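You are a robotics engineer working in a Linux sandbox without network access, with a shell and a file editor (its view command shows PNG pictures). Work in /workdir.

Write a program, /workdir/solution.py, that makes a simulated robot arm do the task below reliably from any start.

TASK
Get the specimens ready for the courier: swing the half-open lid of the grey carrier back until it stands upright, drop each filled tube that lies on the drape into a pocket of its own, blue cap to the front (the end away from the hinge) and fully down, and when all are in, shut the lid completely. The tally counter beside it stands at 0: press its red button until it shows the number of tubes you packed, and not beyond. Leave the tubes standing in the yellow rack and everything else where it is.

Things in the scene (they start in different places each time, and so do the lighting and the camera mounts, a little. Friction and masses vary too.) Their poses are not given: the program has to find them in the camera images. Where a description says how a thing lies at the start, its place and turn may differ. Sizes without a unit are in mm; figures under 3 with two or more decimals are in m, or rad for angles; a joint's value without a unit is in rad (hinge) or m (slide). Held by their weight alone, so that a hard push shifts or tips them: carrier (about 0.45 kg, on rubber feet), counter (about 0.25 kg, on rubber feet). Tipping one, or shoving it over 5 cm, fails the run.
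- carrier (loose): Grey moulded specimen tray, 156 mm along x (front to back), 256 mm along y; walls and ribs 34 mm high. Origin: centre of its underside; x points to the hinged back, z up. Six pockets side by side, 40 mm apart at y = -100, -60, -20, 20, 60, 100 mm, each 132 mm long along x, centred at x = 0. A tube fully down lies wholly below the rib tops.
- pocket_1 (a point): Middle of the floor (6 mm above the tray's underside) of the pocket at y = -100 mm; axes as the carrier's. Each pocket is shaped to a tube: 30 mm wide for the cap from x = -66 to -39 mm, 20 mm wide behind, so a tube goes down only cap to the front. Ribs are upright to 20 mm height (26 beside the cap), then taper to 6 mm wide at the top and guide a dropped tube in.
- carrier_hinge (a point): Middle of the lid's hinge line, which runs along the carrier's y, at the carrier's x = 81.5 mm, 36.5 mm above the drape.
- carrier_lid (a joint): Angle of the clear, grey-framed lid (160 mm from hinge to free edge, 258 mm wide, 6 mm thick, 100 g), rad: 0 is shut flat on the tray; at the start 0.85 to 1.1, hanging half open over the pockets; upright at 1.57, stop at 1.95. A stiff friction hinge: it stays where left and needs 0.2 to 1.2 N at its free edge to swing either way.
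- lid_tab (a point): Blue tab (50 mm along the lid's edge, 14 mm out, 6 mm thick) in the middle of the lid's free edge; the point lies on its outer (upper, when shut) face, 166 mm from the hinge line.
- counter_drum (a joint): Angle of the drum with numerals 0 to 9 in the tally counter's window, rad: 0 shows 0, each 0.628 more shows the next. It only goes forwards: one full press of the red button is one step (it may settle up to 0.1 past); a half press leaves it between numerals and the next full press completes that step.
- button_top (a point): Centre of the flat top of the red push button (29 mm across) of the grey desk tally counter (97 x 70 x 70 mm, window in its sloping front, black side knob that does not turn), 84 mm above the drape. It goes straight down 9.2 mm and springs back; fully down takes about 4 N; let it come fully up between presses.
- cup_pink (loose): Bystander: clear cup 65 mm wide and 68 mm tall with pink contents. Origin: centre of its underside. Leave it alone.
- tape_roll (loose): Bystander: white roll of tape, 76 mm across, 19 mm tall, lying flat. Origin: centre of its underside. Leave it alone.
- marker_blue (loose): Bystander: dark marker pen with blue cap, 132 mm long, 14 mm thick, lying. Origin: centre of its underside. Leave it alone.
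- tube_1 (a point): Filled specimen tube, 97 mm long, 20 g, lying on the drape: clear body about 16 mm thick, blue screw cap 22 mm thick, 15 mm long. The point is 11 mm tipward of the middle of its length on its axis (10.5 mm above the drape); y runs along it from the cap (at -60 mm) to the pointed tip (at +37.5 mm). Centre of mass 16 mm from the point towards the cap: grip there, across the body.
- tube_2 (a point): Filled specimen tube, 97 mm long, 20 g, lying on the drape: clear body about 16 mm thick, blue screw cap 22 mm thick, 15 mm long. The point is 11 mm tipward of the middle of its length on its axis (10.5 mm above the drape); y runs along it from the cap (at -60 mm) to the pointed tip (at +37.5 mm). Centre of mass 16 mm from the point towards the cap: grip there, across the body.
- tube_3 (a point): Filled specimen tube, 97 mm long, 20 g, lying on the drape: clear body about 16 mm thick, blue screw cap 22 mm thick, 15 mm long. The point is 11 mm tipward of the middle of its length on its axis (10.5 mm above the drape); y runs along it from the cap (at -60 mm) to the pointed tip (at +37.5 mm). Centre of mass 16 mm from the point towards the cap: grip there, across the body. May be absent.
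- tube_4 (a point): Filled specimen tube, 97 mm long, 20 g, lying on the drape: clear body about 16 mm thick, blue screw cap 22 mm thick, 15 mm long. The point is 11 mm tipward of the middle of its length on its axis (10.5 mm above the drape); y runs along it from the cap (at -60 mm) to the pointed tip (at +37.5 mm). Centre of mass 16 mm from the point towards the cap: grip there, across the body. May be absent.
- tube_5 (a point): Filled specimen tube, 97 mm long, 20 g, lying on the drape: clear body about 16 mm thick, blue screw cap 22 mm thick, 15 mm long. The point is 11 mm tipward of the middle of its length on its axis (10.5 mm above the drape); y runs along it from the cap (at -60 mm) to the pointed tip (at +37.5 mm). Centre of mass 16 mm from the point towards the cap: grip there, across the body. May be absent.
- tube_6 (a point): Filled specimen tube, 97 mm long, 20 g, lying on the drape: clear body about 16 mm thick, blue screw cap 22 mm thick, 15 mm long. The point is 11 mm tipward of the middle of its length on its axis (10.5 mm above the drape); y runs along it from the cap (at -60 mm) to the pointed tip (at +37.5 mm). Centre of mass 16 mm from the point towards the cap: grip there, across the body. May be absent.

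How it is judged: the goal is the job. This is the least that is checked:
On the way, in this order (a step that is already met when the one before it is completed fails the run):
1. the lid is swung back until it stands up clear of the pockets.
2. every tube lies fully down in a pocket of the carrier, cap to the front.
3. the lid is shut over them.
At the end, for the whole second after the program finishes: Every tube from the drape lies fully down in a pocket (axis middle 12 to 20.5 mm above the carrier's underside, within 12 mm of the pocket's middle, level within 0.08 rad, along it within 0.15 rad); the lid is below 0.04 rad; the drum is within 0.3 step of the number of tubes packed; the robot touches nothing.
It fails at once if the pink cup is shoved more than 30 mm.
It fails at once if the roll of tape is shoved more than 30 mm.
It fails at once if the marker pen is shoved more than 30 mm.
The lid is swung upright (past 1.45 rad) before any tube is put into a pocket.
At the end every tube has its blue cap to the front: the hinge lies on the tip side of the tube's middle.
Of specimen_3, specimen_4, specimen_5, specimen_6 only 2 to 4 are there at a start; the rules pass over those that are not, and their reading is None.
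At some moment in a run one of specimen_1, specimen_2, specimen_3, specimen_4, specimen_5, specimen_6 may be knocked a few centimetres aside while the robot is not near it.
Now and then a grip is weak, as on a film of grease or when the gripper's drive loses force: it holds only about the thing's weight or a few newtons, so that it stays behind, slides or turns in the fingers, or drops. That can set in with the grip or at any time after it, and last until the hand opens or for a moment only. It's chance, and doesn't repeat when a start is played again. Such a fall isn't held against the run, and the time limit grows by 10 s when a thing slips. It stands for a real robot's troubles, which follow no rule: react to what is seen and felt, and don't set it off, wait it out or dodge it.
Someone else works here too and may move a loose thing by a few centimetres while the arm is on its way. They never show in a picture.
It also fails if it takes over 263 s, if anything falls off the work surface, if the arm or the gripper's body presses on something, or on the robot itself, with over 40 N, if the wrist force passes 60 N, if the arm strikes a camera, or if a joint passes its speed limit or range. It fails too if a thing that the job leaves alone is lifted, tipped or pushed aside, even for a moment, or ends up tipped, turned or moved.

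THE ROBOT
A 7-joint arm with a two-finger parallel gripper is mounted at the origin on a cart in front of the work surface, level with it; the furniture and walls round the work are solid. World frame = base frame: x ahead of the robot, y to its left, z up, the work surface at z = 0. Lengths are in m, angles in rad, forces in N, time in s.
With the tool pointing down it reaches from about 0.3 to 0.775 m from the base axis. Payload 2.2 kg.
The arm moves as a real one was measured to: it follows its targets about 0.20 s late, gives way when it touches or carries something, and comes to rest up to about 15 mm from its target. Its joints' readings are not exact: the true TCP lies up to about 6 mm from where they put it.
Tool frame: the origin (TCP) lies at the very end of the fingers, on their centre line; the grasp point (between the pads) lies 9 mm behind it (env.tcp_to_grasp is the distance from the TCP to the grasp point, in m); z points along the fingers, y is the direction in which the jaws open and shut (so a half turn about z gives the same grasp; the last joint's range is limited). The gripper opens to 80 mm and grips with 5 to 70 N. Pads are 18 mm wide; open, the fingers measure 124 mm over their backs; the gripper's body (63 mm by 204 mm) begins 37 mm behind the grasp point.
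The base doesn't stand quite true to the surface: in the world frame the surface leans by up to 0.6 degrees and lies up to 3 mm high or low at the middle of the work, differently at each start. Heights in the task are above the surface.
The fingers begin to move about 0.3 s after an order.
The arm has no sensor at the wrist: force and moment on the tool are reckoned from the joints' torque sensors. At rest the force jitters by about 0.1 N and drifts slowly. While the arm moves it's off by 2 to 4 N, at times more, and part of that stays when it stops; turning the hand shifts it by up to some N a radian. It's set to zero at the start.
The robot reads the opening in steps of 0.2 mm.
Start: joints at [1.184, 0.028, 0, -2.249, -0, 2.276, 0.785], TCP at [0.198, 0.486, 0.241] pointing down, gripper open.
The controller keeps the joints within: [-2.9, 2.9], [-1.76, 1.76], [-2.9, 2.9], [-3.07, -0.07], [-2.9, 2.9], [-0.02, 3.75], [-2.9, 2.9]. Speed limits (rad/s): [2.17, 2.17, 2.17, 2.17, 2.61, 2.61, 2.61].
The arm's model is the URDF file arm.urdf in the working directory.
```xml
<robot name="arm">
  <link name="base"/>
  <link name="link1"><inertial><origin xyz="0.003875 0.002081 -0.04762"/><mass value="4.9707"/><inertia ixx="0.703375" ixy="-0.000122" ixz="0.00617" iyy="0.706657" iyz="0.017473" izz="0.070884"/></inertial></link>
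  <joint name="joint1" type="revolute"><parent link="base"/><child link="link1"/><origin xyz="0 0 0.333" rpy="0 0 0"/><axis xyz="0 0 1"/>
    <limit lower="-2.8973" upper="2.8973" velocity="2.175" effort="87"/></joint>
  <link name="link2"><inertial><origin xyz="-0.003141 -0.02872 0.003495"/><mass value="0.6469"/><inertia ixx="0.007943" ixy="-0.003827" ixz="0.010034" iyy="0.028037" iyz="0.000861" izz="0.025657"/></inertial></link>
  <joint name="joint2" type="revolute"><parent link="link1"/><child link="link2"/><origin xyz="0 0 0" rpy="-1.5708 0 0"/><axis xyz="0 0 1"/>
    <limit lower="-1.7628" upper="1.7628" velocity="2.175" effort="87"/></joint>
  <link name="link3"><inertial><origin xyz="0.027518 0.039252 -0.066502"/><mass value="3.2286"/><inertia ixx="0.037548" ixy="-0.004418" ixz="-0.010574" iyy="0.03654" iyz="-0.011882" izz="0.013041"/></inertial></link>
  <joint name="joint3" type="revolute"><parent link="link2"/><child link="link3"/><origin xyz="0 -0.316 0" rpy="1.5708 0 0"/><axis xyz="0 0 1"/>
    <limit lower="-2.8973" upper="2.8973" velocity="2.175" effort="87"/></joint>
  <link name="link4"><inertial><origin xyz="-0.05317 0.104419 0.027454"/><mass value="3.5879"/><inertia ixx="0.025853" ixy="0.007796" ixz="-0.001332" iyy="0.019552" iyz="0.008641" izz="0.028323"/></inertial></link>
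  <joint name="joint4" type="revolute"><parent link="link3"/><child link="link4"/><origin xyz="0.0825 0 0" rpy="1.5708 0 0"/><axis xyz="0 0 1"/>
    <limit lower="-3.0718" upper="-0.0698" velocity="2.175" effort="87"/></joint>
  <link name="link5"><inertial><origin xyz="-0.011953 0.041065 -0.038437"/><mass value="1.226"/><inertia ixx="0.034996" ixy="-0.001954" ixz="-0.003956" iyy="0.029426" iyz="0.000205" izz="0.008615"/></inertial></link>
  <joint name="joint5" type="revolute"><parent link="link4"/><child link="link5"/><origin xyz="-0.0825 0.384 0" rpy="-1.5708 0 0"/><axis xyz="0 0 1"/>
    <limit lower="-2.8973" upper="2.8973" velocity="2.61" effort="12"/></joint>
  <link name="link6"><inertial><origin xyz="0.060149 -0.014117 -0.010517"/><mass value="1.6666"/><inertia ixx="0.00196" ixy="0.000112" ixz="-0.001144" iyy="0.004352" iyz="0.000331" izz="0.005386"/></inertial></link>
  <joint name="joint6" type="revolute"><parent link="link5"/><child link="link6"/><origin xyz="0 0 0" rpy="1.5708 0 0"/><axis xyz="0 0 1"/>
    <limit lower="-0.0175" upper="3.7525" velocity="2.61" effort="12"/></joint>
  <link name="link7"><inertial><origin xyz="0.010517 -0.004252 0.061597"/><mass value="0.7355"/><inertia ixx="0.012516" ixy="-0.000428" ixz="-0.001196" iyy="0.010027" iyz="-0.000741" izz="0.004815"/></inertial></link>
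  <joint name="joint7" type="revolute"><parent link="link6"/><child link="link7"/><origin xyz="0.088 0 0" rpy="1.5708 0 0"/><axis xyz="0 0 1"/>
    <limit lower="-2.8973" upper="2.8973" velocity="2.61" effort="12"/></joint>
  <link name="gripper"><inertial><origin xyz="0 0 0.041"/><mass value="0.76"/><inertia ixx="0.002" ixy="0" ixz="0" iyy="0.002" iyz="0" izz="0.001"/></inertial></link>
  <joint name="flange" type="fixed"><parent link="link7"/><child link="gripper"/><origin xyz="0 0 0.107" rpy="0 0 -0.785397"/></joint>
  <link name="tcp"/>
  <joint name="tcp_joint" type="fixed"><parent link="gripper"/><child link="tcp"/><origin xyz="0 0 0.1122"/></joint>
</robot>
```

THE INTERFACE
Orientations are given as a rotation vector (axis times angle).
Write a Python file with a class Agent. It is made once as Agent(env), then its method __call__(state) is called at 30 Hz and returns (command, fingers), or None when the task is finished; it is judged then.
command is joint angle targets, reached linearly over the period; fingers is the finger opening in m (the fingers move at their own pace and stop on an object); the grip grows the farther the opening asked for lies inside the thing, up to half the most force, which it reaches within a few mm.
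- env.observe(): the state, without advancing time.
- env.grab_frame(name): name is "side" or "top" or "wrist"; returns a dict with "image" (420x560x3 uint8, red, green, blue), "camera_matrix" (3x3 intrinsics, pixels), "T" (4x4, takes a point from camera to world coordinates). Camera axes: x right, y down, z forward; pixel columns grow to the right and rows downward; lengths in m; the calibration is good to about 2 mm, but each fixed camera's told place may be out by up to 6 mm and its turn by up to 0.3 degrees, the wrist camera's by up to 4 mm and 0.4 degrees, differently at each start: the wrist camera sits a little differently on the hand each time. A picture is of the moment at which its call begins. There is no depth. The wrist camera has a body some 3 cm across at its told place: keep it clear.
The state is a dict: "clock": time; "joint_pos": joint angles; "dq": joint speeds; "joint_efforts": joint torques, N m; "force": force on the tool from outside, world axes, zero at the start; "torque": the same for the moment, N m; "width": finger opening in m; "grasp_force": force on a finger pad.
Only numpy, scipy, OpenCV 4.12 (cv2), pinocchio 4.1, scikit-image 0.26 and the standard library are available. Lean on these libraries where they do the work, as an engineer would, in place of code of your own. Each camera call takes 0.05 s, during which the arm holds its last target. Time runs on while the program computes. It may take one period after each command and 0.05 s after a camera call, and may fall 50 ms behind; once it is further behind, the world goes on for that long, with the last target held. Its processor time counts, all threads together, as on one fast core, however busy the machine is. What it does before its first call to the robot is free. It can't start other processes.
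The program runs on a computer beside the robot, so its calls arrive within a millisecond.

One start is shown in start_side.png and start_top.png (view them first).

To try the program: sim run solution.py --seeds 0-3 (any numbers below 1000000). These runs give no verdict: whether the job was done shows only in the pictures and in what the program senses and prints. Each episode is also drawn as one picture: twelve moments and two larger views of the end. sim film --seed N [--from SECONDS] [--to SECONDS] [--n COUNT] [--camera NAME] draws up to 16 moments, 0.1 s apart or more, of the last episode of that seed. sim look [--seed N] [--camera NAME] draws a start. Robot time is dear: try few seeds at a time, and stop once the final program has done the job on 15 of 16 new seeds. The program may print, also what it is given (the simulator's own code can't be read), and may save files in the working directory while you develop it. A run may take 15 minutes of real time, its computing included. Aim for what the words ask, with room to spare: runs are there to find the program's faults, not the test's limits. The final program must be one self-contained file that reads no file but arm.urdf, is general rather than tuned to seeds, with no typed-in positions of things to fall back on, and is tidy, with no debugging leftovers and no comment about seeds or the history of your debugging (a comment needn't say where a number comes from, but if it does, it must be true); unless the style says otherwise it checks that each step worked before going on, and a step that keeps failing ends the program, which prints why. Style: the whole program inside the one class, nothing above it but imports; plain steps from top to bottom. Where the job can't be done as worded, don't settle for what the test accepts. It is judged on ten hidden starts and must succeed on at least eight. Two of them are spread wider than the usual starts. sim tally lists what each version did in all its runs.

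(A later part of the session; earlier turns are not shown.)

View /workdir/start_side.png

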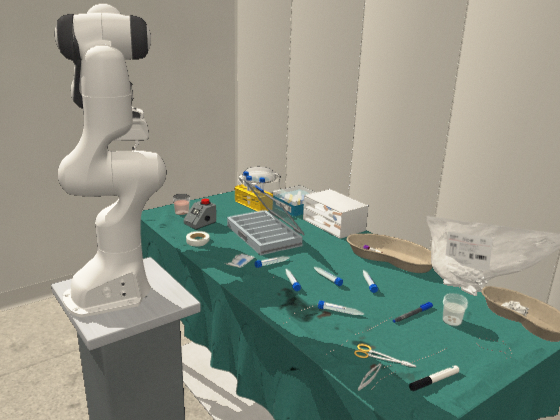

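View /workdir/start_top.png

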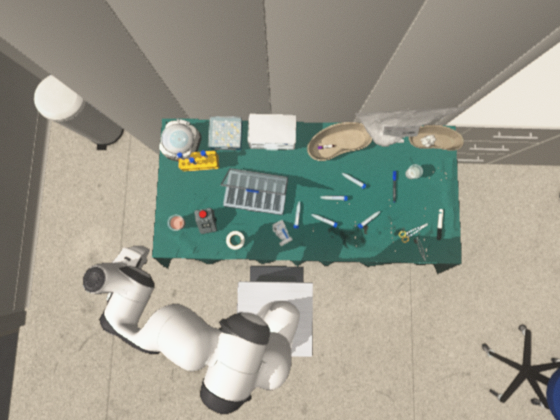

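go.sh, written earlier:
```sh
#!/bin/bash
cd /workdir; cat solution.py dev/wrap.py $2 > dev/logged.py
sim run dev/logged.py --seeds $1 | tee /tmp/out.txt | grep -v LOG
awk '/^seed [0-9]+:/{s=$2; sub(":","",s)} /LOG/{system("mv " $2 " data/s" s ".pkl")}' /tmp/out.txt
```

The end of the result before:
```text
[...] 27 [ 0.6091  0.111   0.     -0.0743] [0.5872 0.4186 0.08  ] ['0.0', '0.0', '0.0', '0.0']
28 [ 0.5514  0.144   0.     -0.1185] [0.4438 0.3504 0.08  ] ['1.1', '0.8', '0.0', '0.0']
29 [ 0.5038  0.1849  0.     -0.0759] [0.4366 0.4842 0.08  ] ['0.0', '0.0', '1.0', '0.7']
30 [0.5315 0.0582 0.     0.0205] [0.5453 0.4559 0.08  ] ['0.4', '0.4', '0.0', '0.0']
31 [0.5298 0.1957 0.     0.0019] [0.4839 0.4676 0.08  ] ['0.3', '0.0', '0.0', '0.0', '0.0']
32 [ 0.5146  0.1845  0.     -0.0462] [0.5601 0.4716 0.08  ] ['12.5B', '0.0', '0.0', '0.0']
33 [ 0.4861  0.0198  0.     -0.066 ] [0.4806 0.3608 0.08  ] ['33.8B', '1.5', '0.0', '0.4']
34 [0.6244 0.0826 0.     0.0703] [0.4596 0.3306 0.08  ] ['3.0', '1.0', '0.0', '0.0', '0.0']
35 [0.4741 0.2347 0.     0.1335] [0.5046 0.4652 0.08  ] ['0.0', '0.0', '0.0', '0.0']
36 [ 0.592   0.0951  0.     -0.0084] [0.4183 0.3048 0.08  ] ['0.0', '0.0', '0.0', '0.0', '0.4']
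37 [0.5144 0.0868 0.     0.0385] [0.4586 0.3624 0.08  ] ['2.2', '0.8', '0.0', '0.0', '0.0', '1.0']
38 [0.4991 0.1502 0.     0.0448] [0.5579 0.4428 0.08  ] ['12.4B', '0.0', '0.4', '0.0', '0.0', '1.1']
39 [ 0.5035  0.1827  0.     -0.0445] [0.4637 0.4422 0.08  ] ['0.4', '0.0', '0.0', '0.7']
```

```bash
cd /workdir; cat > dev/maps.py <<'E'
from off import *
p0=pickle.load(open('data/p0.pkl','rb')); env.f=dict(p0); it=[]
for s in map(int,sys.argv[1:]):
    im=cv2.imread(f'data/looks/top_{s}.png')[...,::-1].copy()
    g=lambda i:cv2.GaussianBlur(np.float32((i[...,1]*1.-i[...,0])/(i[...,1]+1.+i[...,0])>.15),(0,0),2)
    m=np.ones(im.shape[:2],np.uint8); m[160:250,170:450]=0
    H=cv2.findTransformECC(g(p0['top']['image']),g(im),np.eye(3,dtype=np.float32),cv2.MOTION_HOMOGRAPHY,(3,200,1e-6),m,9)[1]
    im=cv2.warpPerspective(im,H,(560,420),flags=cv2.INTER_CUBIC|cv2.WARP_INVERSE_MAP)
    env.f['top']=dict(p0['top'],image=im); a.survey(); a.lid=1.6; v=a.look('top')
    xs,ys=np.arange(.85,.25,-.001),np.arange(.3,-.6,-.001); o=cv2.remap(im,a.project(v,np.stack(np.broadcast_arrays(xs[:,None],ys,.01),-1)).astype(np.float32),None,1)
    P=lambda p:np.c_[(.3-p[:,1])*1e3,(.85-p[:,0])*1e3].astype(np.int32); ob=a.obstacles()
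    for p,z in zip(P(ob),ob[:,2]): cv2.circle(o,p.tolist(),2,(255,0,0) if z>.045 else (0,0,255),-1)
    R=[]
    for t in a.first_tubes:
        c,g_,w,b=a.plan_grip(t,a.clutter); R.append(round(float(c),1))
        gs=[g_]
        if b:
            try: gs=a.plan_nudge(t,a.clutter); R.append('nudge')
            except RuntimeError: R.append('STUCK')
        for g_ in gs:
          if c>2:
            for x,y,hx,hy in ((0,0,.032,.102),(0,0,.009,w/2*(not b)+.015),(.083,.019,.015,.015)): cv2.polylines(o,[P(a.to_world(g_,[[x+i*hx,y+j*hy,0] for i,j in((1,1),(1,-1),(-1,-1),(-1,1))]))],True,(255,255,0),2)
    print(s,R)
    if max(r for r in R if not isinstance(r,str))>3: it.append((s,o))
sheet(it,'/tmp/m.png',3,.7)
E
python3 dev/maps.py $(seq 0 39)
```

View /tmp/m.png

```text
0 [0.0, 1.0, 0.0, 1.0, 0.0, 0.0]
1 [11.4, 'STUCK', 0.0, 0.0, 0.0, 0.4, 0.4]
2 [0.0, 0.0, 0.4, 0.0, 0.0, 0.8]
3 [0.4, 0.8, 0.0, 0.0, 0.0]
4 [1.0, 0.0, 1.0, 1.0]
5 [4.5, 0.0, 0.0, 0.0]
6 [2.8, 1.0, 0.0, 0.0, 0.0, 0.0]
7 [1.5, 0.0, 0.0, 0.0, 0.4]
8 [0.4, 0.0, 0.0, 0.0]
9 [6.0, 1.5, 0.0, 0.0, 0.0, 0.4]
10 [2.1, 0.0, 0.0, 0.0, 0.0]
11 [1.0, 0.0, 0.0, 0.0, 0.0, 7.1]
12 [0.0, 0.0, 0.0, 0.4]
13 [0.0, 0.0, 0.0, 0.0, 0.0, 0.0]
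14 [11.6, 'nudge', 1.0, 0.0, 0.0]
15 [0.0, 0.0, 0.0, 0.0]
16 [10.5, 'STUCK', 0.0, 1.0, 0.0]
17 [0.4, 0.0, 1.0, 0.0, 0.0]
18 [2.6, 0.0, 0.0, 0.0]
19 [0.0, 0.4, 0.5, 0.0, 0.0, 1.1]
20 [0.0, 0.4, 0.0, 4.3]
21 [0.0, 0.0, 0.0, 0.0, 0.0]
22 [0.0, 0.0, 0.0, 1.4]
23 [0.0, 0.0, 0.0, 1.2, 0.0]
24 [0.0, 0.0, 0.0, 0.0]
25 [3.5, 0.0, 0.0, 1.0, 0.4]
26 [0.4, 0.0, 0.8, 1.0]
27 [0.0, 0.0, 0.0, 0.0]
28 [0.0, 0.4, 0.0, 0.0]
29 [0.0, 0.0, 1.0, 1.0]
30 [0.4, 0.4, 0.0, 0.0]
31 [0.8, 0.0, 0.0, 0.0, 0.0]
32 [16.4, 'STUCK', 0.0, 0.0, 0.0]
33 [32.7, 'STUCK', 1.5, 0.0, 1.0]
34 [1.0, 1.0, 0.0, 0.0, 0.0]
35 [0.0, 0.0, 0.0, 0.0]
36 [0.0, 0.0, 0.0, 0.0, 0.4]
37 [4.5, 0.8, 0.0, 0.0, 0.0, 1.0]
38 [12.6, 'STUCK', 0.0, 0.4, 0.0, 0.0, 1.1]
39 [0.4, 0.0, 0.0, 0.7]
```

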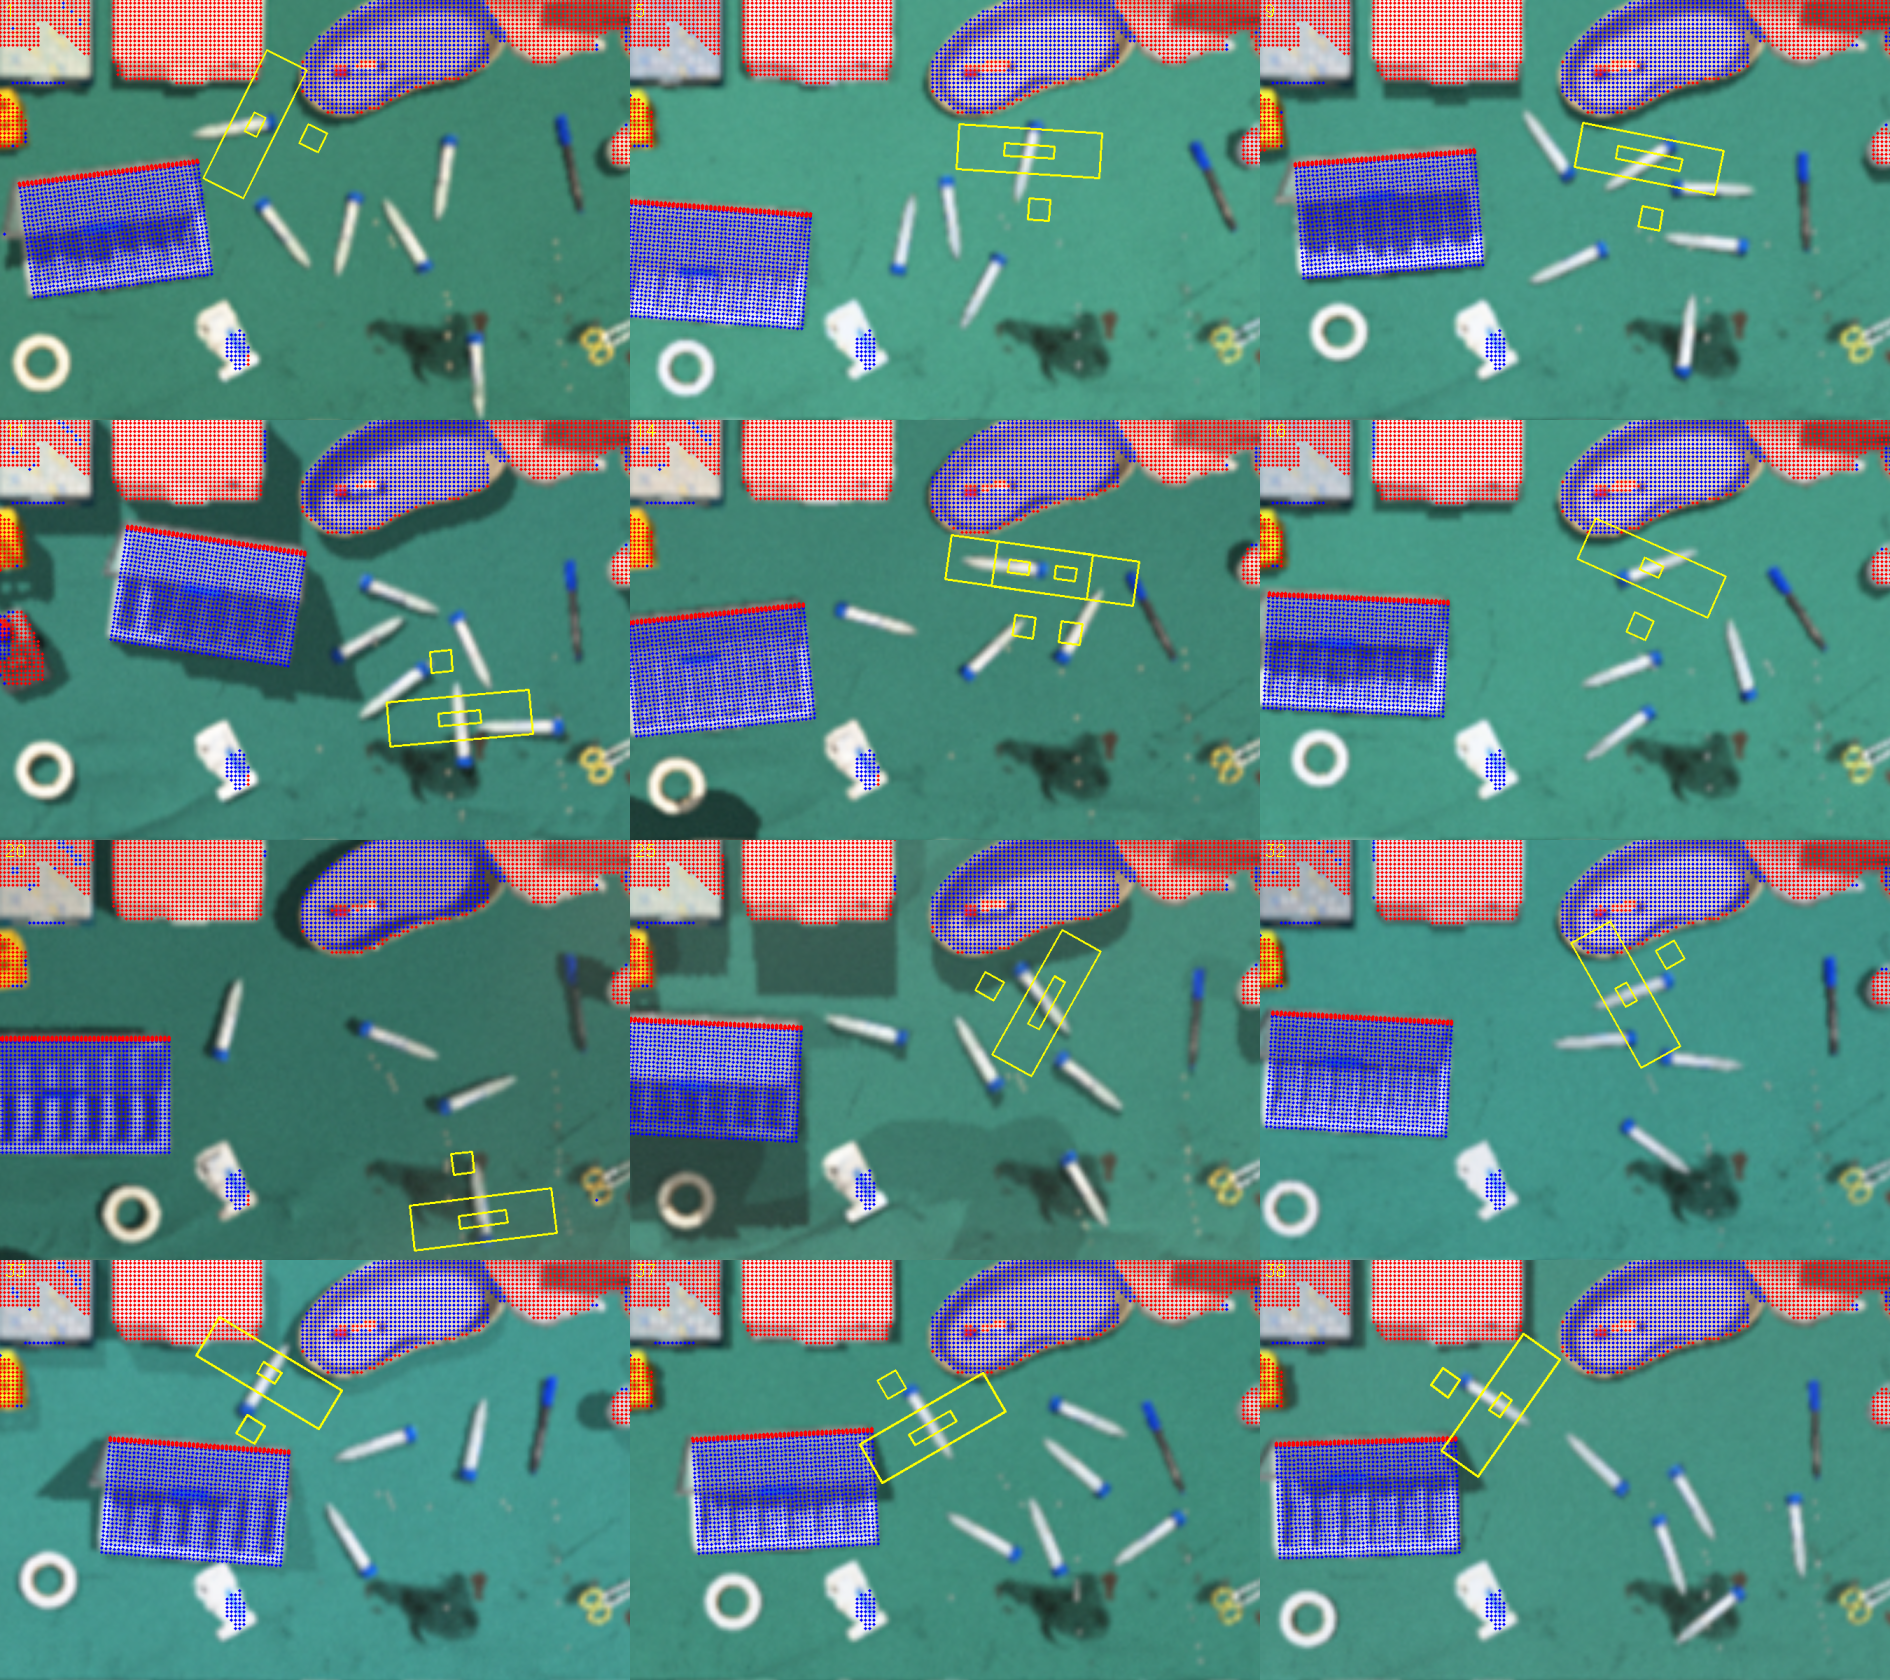

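```bash
cd /workdir; python3 - <<'E'
exec(open('dev/ed.py').read())
method('carve_scenery','''
    def carve_scenery(self, top, side):
        """Bulky things other than the carrier: each column grows until a camera sees drape through it."""
        points = self.grid([0, 0], self.REACH + 0.15, 0.006, 0)
        bulky = ndimage.binary_opening(self.sample(top, "drape", points) < 0.5, np.ones((6, 6)))
        growing = bulky & (points[..., 0] > 0.28) & ~self.on_carrier(points, 0.03)
        warmth = self.sample(top, "warm", points)
        brown = np.abs(warmth - np.median(warmth[self.on_carrier(points, 0)]) - 0.36) < 0.16
        dish = ndimage.binary_opening(ndimage.binary_fill_holes(brown), np.ones((11, 11)))
        dish = ndimage.binary_dilation(dish, np.ones((3, 3)), iterations=5)
        for _ in range(25):
            points[growing, 2] += 0.005
            growing &= ~dish | (points[..., 2] < 0.039)  # the brown pulp dishes are shallow
            for view in (top, side):
                growing[growing] = ~(self.sample(view, "drape", points[growing]) > 0.5)
        return points[points[..., 2] > 0.03]
''')
rep('''        lid = [self.lid_point(self.lid, r, y) for r in np.linspace(0, self.TAB_END, 10) for y in ys]
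''','''        lid = [self.lid_point(self.lid, radius, y) for y in ys
               for radius in np.linspace(0, self.TAB_END if abs(y) < 0.03 else self.LID_LENGTH, 12)]
''')
rep('(arm, -0.07, 0, 0.090, 0.080, 0.140)]','(arm, -0.09, 0.035, 0.060, 0.100, 0.160)]')
rep('''        yield from self.persist(self.open_lid)
''','''        yield from self.persist(self.align_cameras)
        yield from self.persist(self.clear_behind_lid, tries=5)
        yield from self.persist(self.open_lid)
''')
i=s.index('    def open_lid'); j=s.index('        def pushing(angle):  #')
s=s[:i]+'''    def align_cameras(self):
        """Corrects the top camera's place by where the wrist camera sees the carrier."""
        from_above = self.carrier.copy()
        yield from self.inspect_lid()
        shift = (self.carrier - from_above)[:3] * [1, 1, 0]
        if np.linalg.norm(shift) < 0.022:  # more than this is a moved carrier, not the camera's error
            self.camera_shift += shift
            self.scenery += shift
            self.clutter += shift

    def clear_behind_lid(self):
        """Moves tubes that the upright lid would keep the hand from out into the open."""
        for tube in self.first_tubes:
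            tube = np.r_[tube[:2] + self.camera_shift[:2], self.carrier[2] + self.CAP_RADIUS, tube[3]]
            if self.disproved(tube) or self.nearest(self.cleared, tube, 0.01) is not None:
                continue
            cost, _, _, squeeze = self.plan_grip(tube, self.clutter, self.UPRIGHT)
            if (cost > 4 or squeeze > 0.003) and self.plan_grip(tube, self.clutter)[0] < cost - 0.5:
                yield from self.pick(tube)
                self.cleared.append(tube)
                yield from self.set_down()

    def open_lid(self):
        """Pushes the tab back along its arc with the side of the shut fingers."""
        self.opening = 0.0
        yield from self.inspect_lid()

'''+s[j:]
rep('''        self.misses = []''','''        self.cleared = []  # places behind the lid from which a tube was taken
        self.misses = []''')
rep('''        if np.cos(grip[3] - tube[3]) < 0:
            raise RuntimeError("the tube could only be gripped the wrong way round")
''','')
rep('raise RuntimeError("the tube turned in the fingers")','raise RuntimeError("the tube sits askew or the wrong way round in the fingers")')
rep('''            _, grip, self.opening, blocked = self.plan_grip(tube, clutter)
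''','''            _, grip, self.opening, squeeze = self.plan_grip(tube, clutter)
''')
rep('''        if blocked:
            yield from self.push(*self.plan_nudge(tube, clutter), rest''','''        nudge = self.plan_nudge(tube, clutter) if squeeze > 0.007 else None
        if nudge:
            yield from self.push(*nudge, rest''')
rep('''had to be nudged clear")
''','''had to be nudged clear")
        if squeeze > 0.014:
            raise RuntimeError("a tube lies where the hand has no room")
''')
rep('''        if not pushes:
            raise RuntimeError("a tube lies where the hand has no room")
        return min(pushes, key=lambda push: push[0])[1][::2]''','''        return min(pushes, key=lambda push: push[0])[1][::2] if pushes else None''')
rep('from the end and side with most room."""','from the end with most room, or None."""')
rep('def obstacles(self):','def obstacles(self, lid_angle=None):')
rep('the tray and the lid."""','the tray and the lid, which stands as it does now unless an angle is given."""')
rep('[self.lid_point(self.lid, radius, y) for y in ys','[self.lid_point(lid_angle or self.lid, radius, y) for y in ys')
rep('def around_tube(self, tube, clutter):','def around_tube(self, tube, clutter, lid_angle=None):')
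rep('np.vstack([self.obstacles(), clutter','np.vstack([self.obstacles(lid_angle), clutter')
rep('def plan_grip(self, tube, clutter):','def plan_grip(self, tube, clutter, lid_angle=None):')
rep('''self.around_tube(tube, clutter)
        options''','''self.around_tube(tube, clutter, lid_angle)
        options''')
rep('(cost, pose, opening, blocked).','(cost, pose, opening, how much it lacks of the room it should have).')
rep('best = np.inf, None, None, True','best = np.inf, None, None, np.inf')
rep('opening, depth > 0.008','opening, depth')
rep('-0.8, 0.8),','-0.8, 0.8, -0.95, 0.95),')
save()
E
sed -i 's/c,g_,w,b=a.plan_grip(t,a.clutter); R.append(round(float(c),1))/a.lid=1.6; c,g_,w,b=a.plan_grip(t,a.clutter); R.append(round(float(c),1))\n        if c>4 or b>.003: a.lid=l0; c2,g_,w,b=a.plan_grip(t,a.clutter); R.append(f"pre {c2:.1f} {b:.3f}")\n        b=b>.007/; s/a.survey(); a.lid=1.6;/a.survey(); l0=a.lid;/; s/try: gs=a.plan_nudge(t,a.clutter); R.append(.nudge.)/try: gs=a.plan_nudge(t,a.clutter) or gs; R.append(f"nudge{len(gs)}")/' dev/maps.py; python3 dev/maps.py $(seq 0 39) | grep pre
```

View /tmp/m.png

```text
1 [20.3, 'pre 11.4 0.015', 'nudge2', 0.0, 0.0, 0.0, 0.4, 0.4]
11 [0.3, 0.0, 0.0, 0.0, 0.0, 7.1, 'pre 7.1 0.002']
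18 [10.5, 'pre 4.9 0.006', 0.0, 0.0, 0.0]
19 [0.0, 10.9, 'pre 0.4 0.000', 0.0, 0.0, 0.0, 1.1]
20 [0.0, 0.4, 0.0, 4.3, 'pre 4.3 0.000']
26 [8.2, 'pre 1.8 0.001', 0.0, 0.8, 1.0]
33 [24.2, 'pre 1.4 0.000', 3.6, 'pre 0.0 0.000', 0.0, 1.0]
37 [3.2, 'pre 4.9 0.006', 0.0, 0.0, 0.0, 0.0, 1.0]
38 [16.6, 'pre 10.2 0.007', 0.0, 0.4, 0.0, 0.0, 1.1]
```

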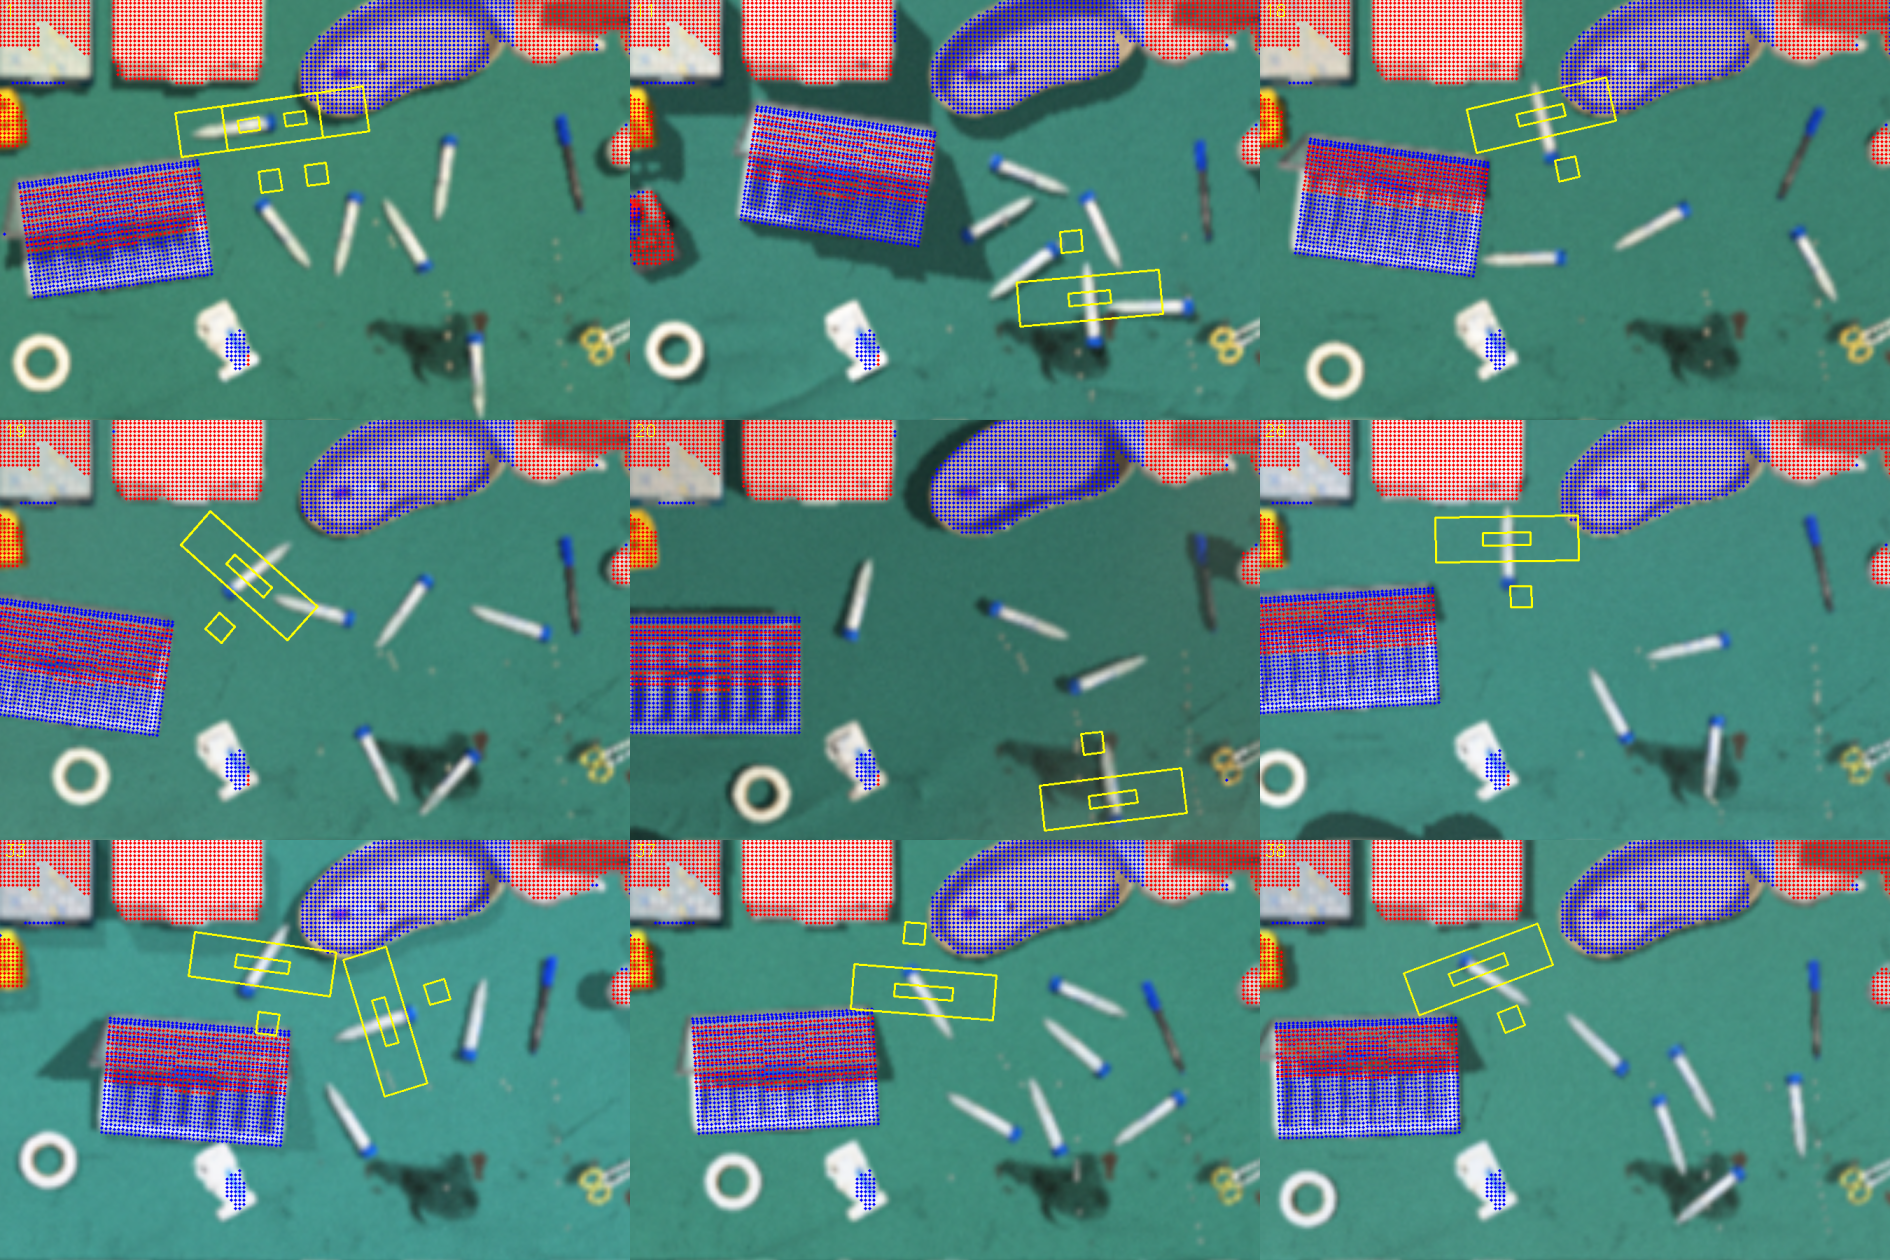

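```bash
cd /workdir; python3 - <<'E'
exec(open('dev/ed.py').read())
method('plan_nudge','''
    def plan_nudge(self, tube, clutter):
        """Start and end poses of the push that should leave a tube easiest to grip, or None if none helps."""
        rest = self.support_height(tube)
        columns = self.around_tube(tube, clutter)
        x, y, _ = self.to_local(tube, clutter).T
        others = clutter[~self.on_tube(x, y, 0.008)]
        # In the tube's frame: point pushed, direction of the push, and the cap's place and turn afterwards.
        pushes = [((0.0075, 0), np.pi, (-0.04, 0), 0), ((-0.09, 0), 0, (0.04, 0), 0)]
        for side in (-1, 1):
            pushes += [((0, -0.011 * side), side * np.pi / 2, (-0.01, 0.04 * side), 0.55 * side),
                       ((-0.036, -0.008 * side), side * np.pi / 2, (0, 0.04 * side), 0),
                       ((-0.060, -0.008 * side), side * np.pi / 2, (0, 0), -0.55 * side)]
        best = self.plan_grip(tube, clutter)[0] - 1, None
        for point, direction, cap, turn in pushes:
            moved = np.r_[self.to_world(tube, [*cap, 0]), tube[3] + turn]
            if any(self.on_tube(*self.to_local(pose, columns[columns[:, 2] > rest + 0.005]).T[:2], -0.002).any()
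                   for pose in (moved, (moved + tube) / 2)):
                continue
            outcome = self.plan_grip(moved, others)[0]
            line = np.r_[self.to_world(tube, [*point, 0]), tube[3] + direction]
            for twist, offset in itertools.product(np.arange(16) * np.pi / 8, (0, -0.007, 0.007)):
                half = 0.009 * abs(np.cos(twist)) + 0.015 * abs(np.sin(twist))
                poses = [self.at_height([*self.to_world(line, [step - half, offset, 0]),
                                         self.wrist_yaw(line, line[3] + twist)], rest) for step in (-0.009, 0.015, 0.04)]
                if all(self.within_wrist_range(pose) and np.linalg.norm(pose[:2]) < self.REACH for pose in poses):
                    squeeze = max(self.overlap(pose, 0.0, columns) for pose in poses)
                    cost = outcome + 400 * squeeze + 50 * abs(offset) + 0.5 * abs(np.sin(2 * twist))
                    if squeeze < 0.009 and cost < best[0]:
                        best = cost, poses[::2]
        return best[1]
''')
rep('clutter[(np.abs(x + 0.041) > 0.057) | (np.abs(y) > 0.016)]','clutter[~self.on_tube(x, y, 0.008)]')
rep('''    def lid_point(self''','''    def on_tube(self, tube, points, margin):
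        local = np.abs(self.to_local(tube, points) + [(self.TUBE_LENGTH - self.CAP_LENGTH) / 2, 0, 0])
        return (local[..., 0] < self.TUBE_LENGTH / 2 + margin) & (local[..., 1] < 0.008 + margin)

    def lid_point(self''')
s=s.replace('        x, y, _ = self.to_local(tube, clutter).T\n','').replace('self.on_tube(x, y, 0.008)','self.on_tube(tube, clutter, 0.008)')
rep('self.on_tube(*self.to_local(pose, columns[columns[:, 2] > rest + 0.005]).T[:2], -0.002)','self.on_tube(pose, columns[columns[:, 2] > rest + 0.005], -0.002)')
rep('- 0.53) < 0.15]','- 0.51) < 0.13]')
rep('np.arctan2(y, x) + 2.3])','np.arctan2(y, x) + 2.9])')
rep('''        yield from self.set_fingers(0.04)
''','''        yield from self.set_fingers(0.04)
        self.clutter = np.vstack([self.clutter, self.to_world(spot, [[end, 0, 0.02] for end in (-0.05, 0, 0.05)])])
''')
save()
E
time python3 dev/maps.py 1; time dev/go.sh 1,20,33
```

```text
1 [20.3, 'pre 11.4 0.015', 'nudge1', 0.0, 0.0, 0.0, 0.4, 0.4]
seed 1: ran (163.55 s, 2.7 s of it while the program computed)
  peaks (forces smoothed over 0.04 s; joint_speed as a share of its limit): {'wrist_N': 12.15, 'joint_speed': 0.7}; upsets: ['specimen_4 knocked at 38.7 s']
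  printed:
    28 s, pack next tube: the tube sits askew or the wrong way round in the fingers.
    45 s, pack next tube: the tube stayed behind.
    62 s, pack next tube: the tube sits askew or the wrong way round in the fingers.
    156 s, pack next tube: a tube lies where the hand has no room.
    162 s, pack next tube: the carrier is not to be seen.
    162 s, pack next tube: the carrier is not to be seen.
    162 s, pack next tube: the carrier is not to be seen.
    162 s, pack next tube: the carrier is not to be seen.
    162 s, pack next tube: the carrier is not to be seen.
    Giving up: 'pack next tube' failed 6 times, lastly because the carrier is not to be seen.
seed 20: ran (125.04 s, 0.46 s of it while the program computed)
  peaks (forces smoothed over 0.04 s; joint_speed as a share of its limit): {'wrist_N': 12.9, 'joint_speed': 0.7}; upsets: ['specimen_1 was moved 26 mm at 16.5 s']
  printed:
    73 s, pack next tube: the tube stayed behind.
    Done: 4 tubes packed, lid shut, button pressed 4 times.
seed 33: ran (155.11 s, 0.89 s of it while the program computed)
  peaks (forces smoothed over 0.04 s; joint_speed as a share of its limit): {'wrist_N': 12.89, 'joint_speed': 0.7}; upsets: ['specimen_1 was moved 18 mm at 4.8 s', 'specimen_1 knocked at 55.1 s']
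  printed:
    11 s, clear behind lid: the tube stayed behind.
    17 s, clear behind lid: the tube stayed behind.
    Done: 4 tubes packed, lid shut, button pressed 4 times.
seed 1 drawn, picture: /workdir/pics/film_8_1.png
seed 20 drawn, picture: /workdir/pics/film_8_20.png
seed 33 drawn, picture: /workdir/pics/film_8_33.png
3 run

real	0m2.655s
user	0m3.136s
sys	0m0.096s

real	4m18.801s
user	0m0.044s
sys	0m0.020s
```

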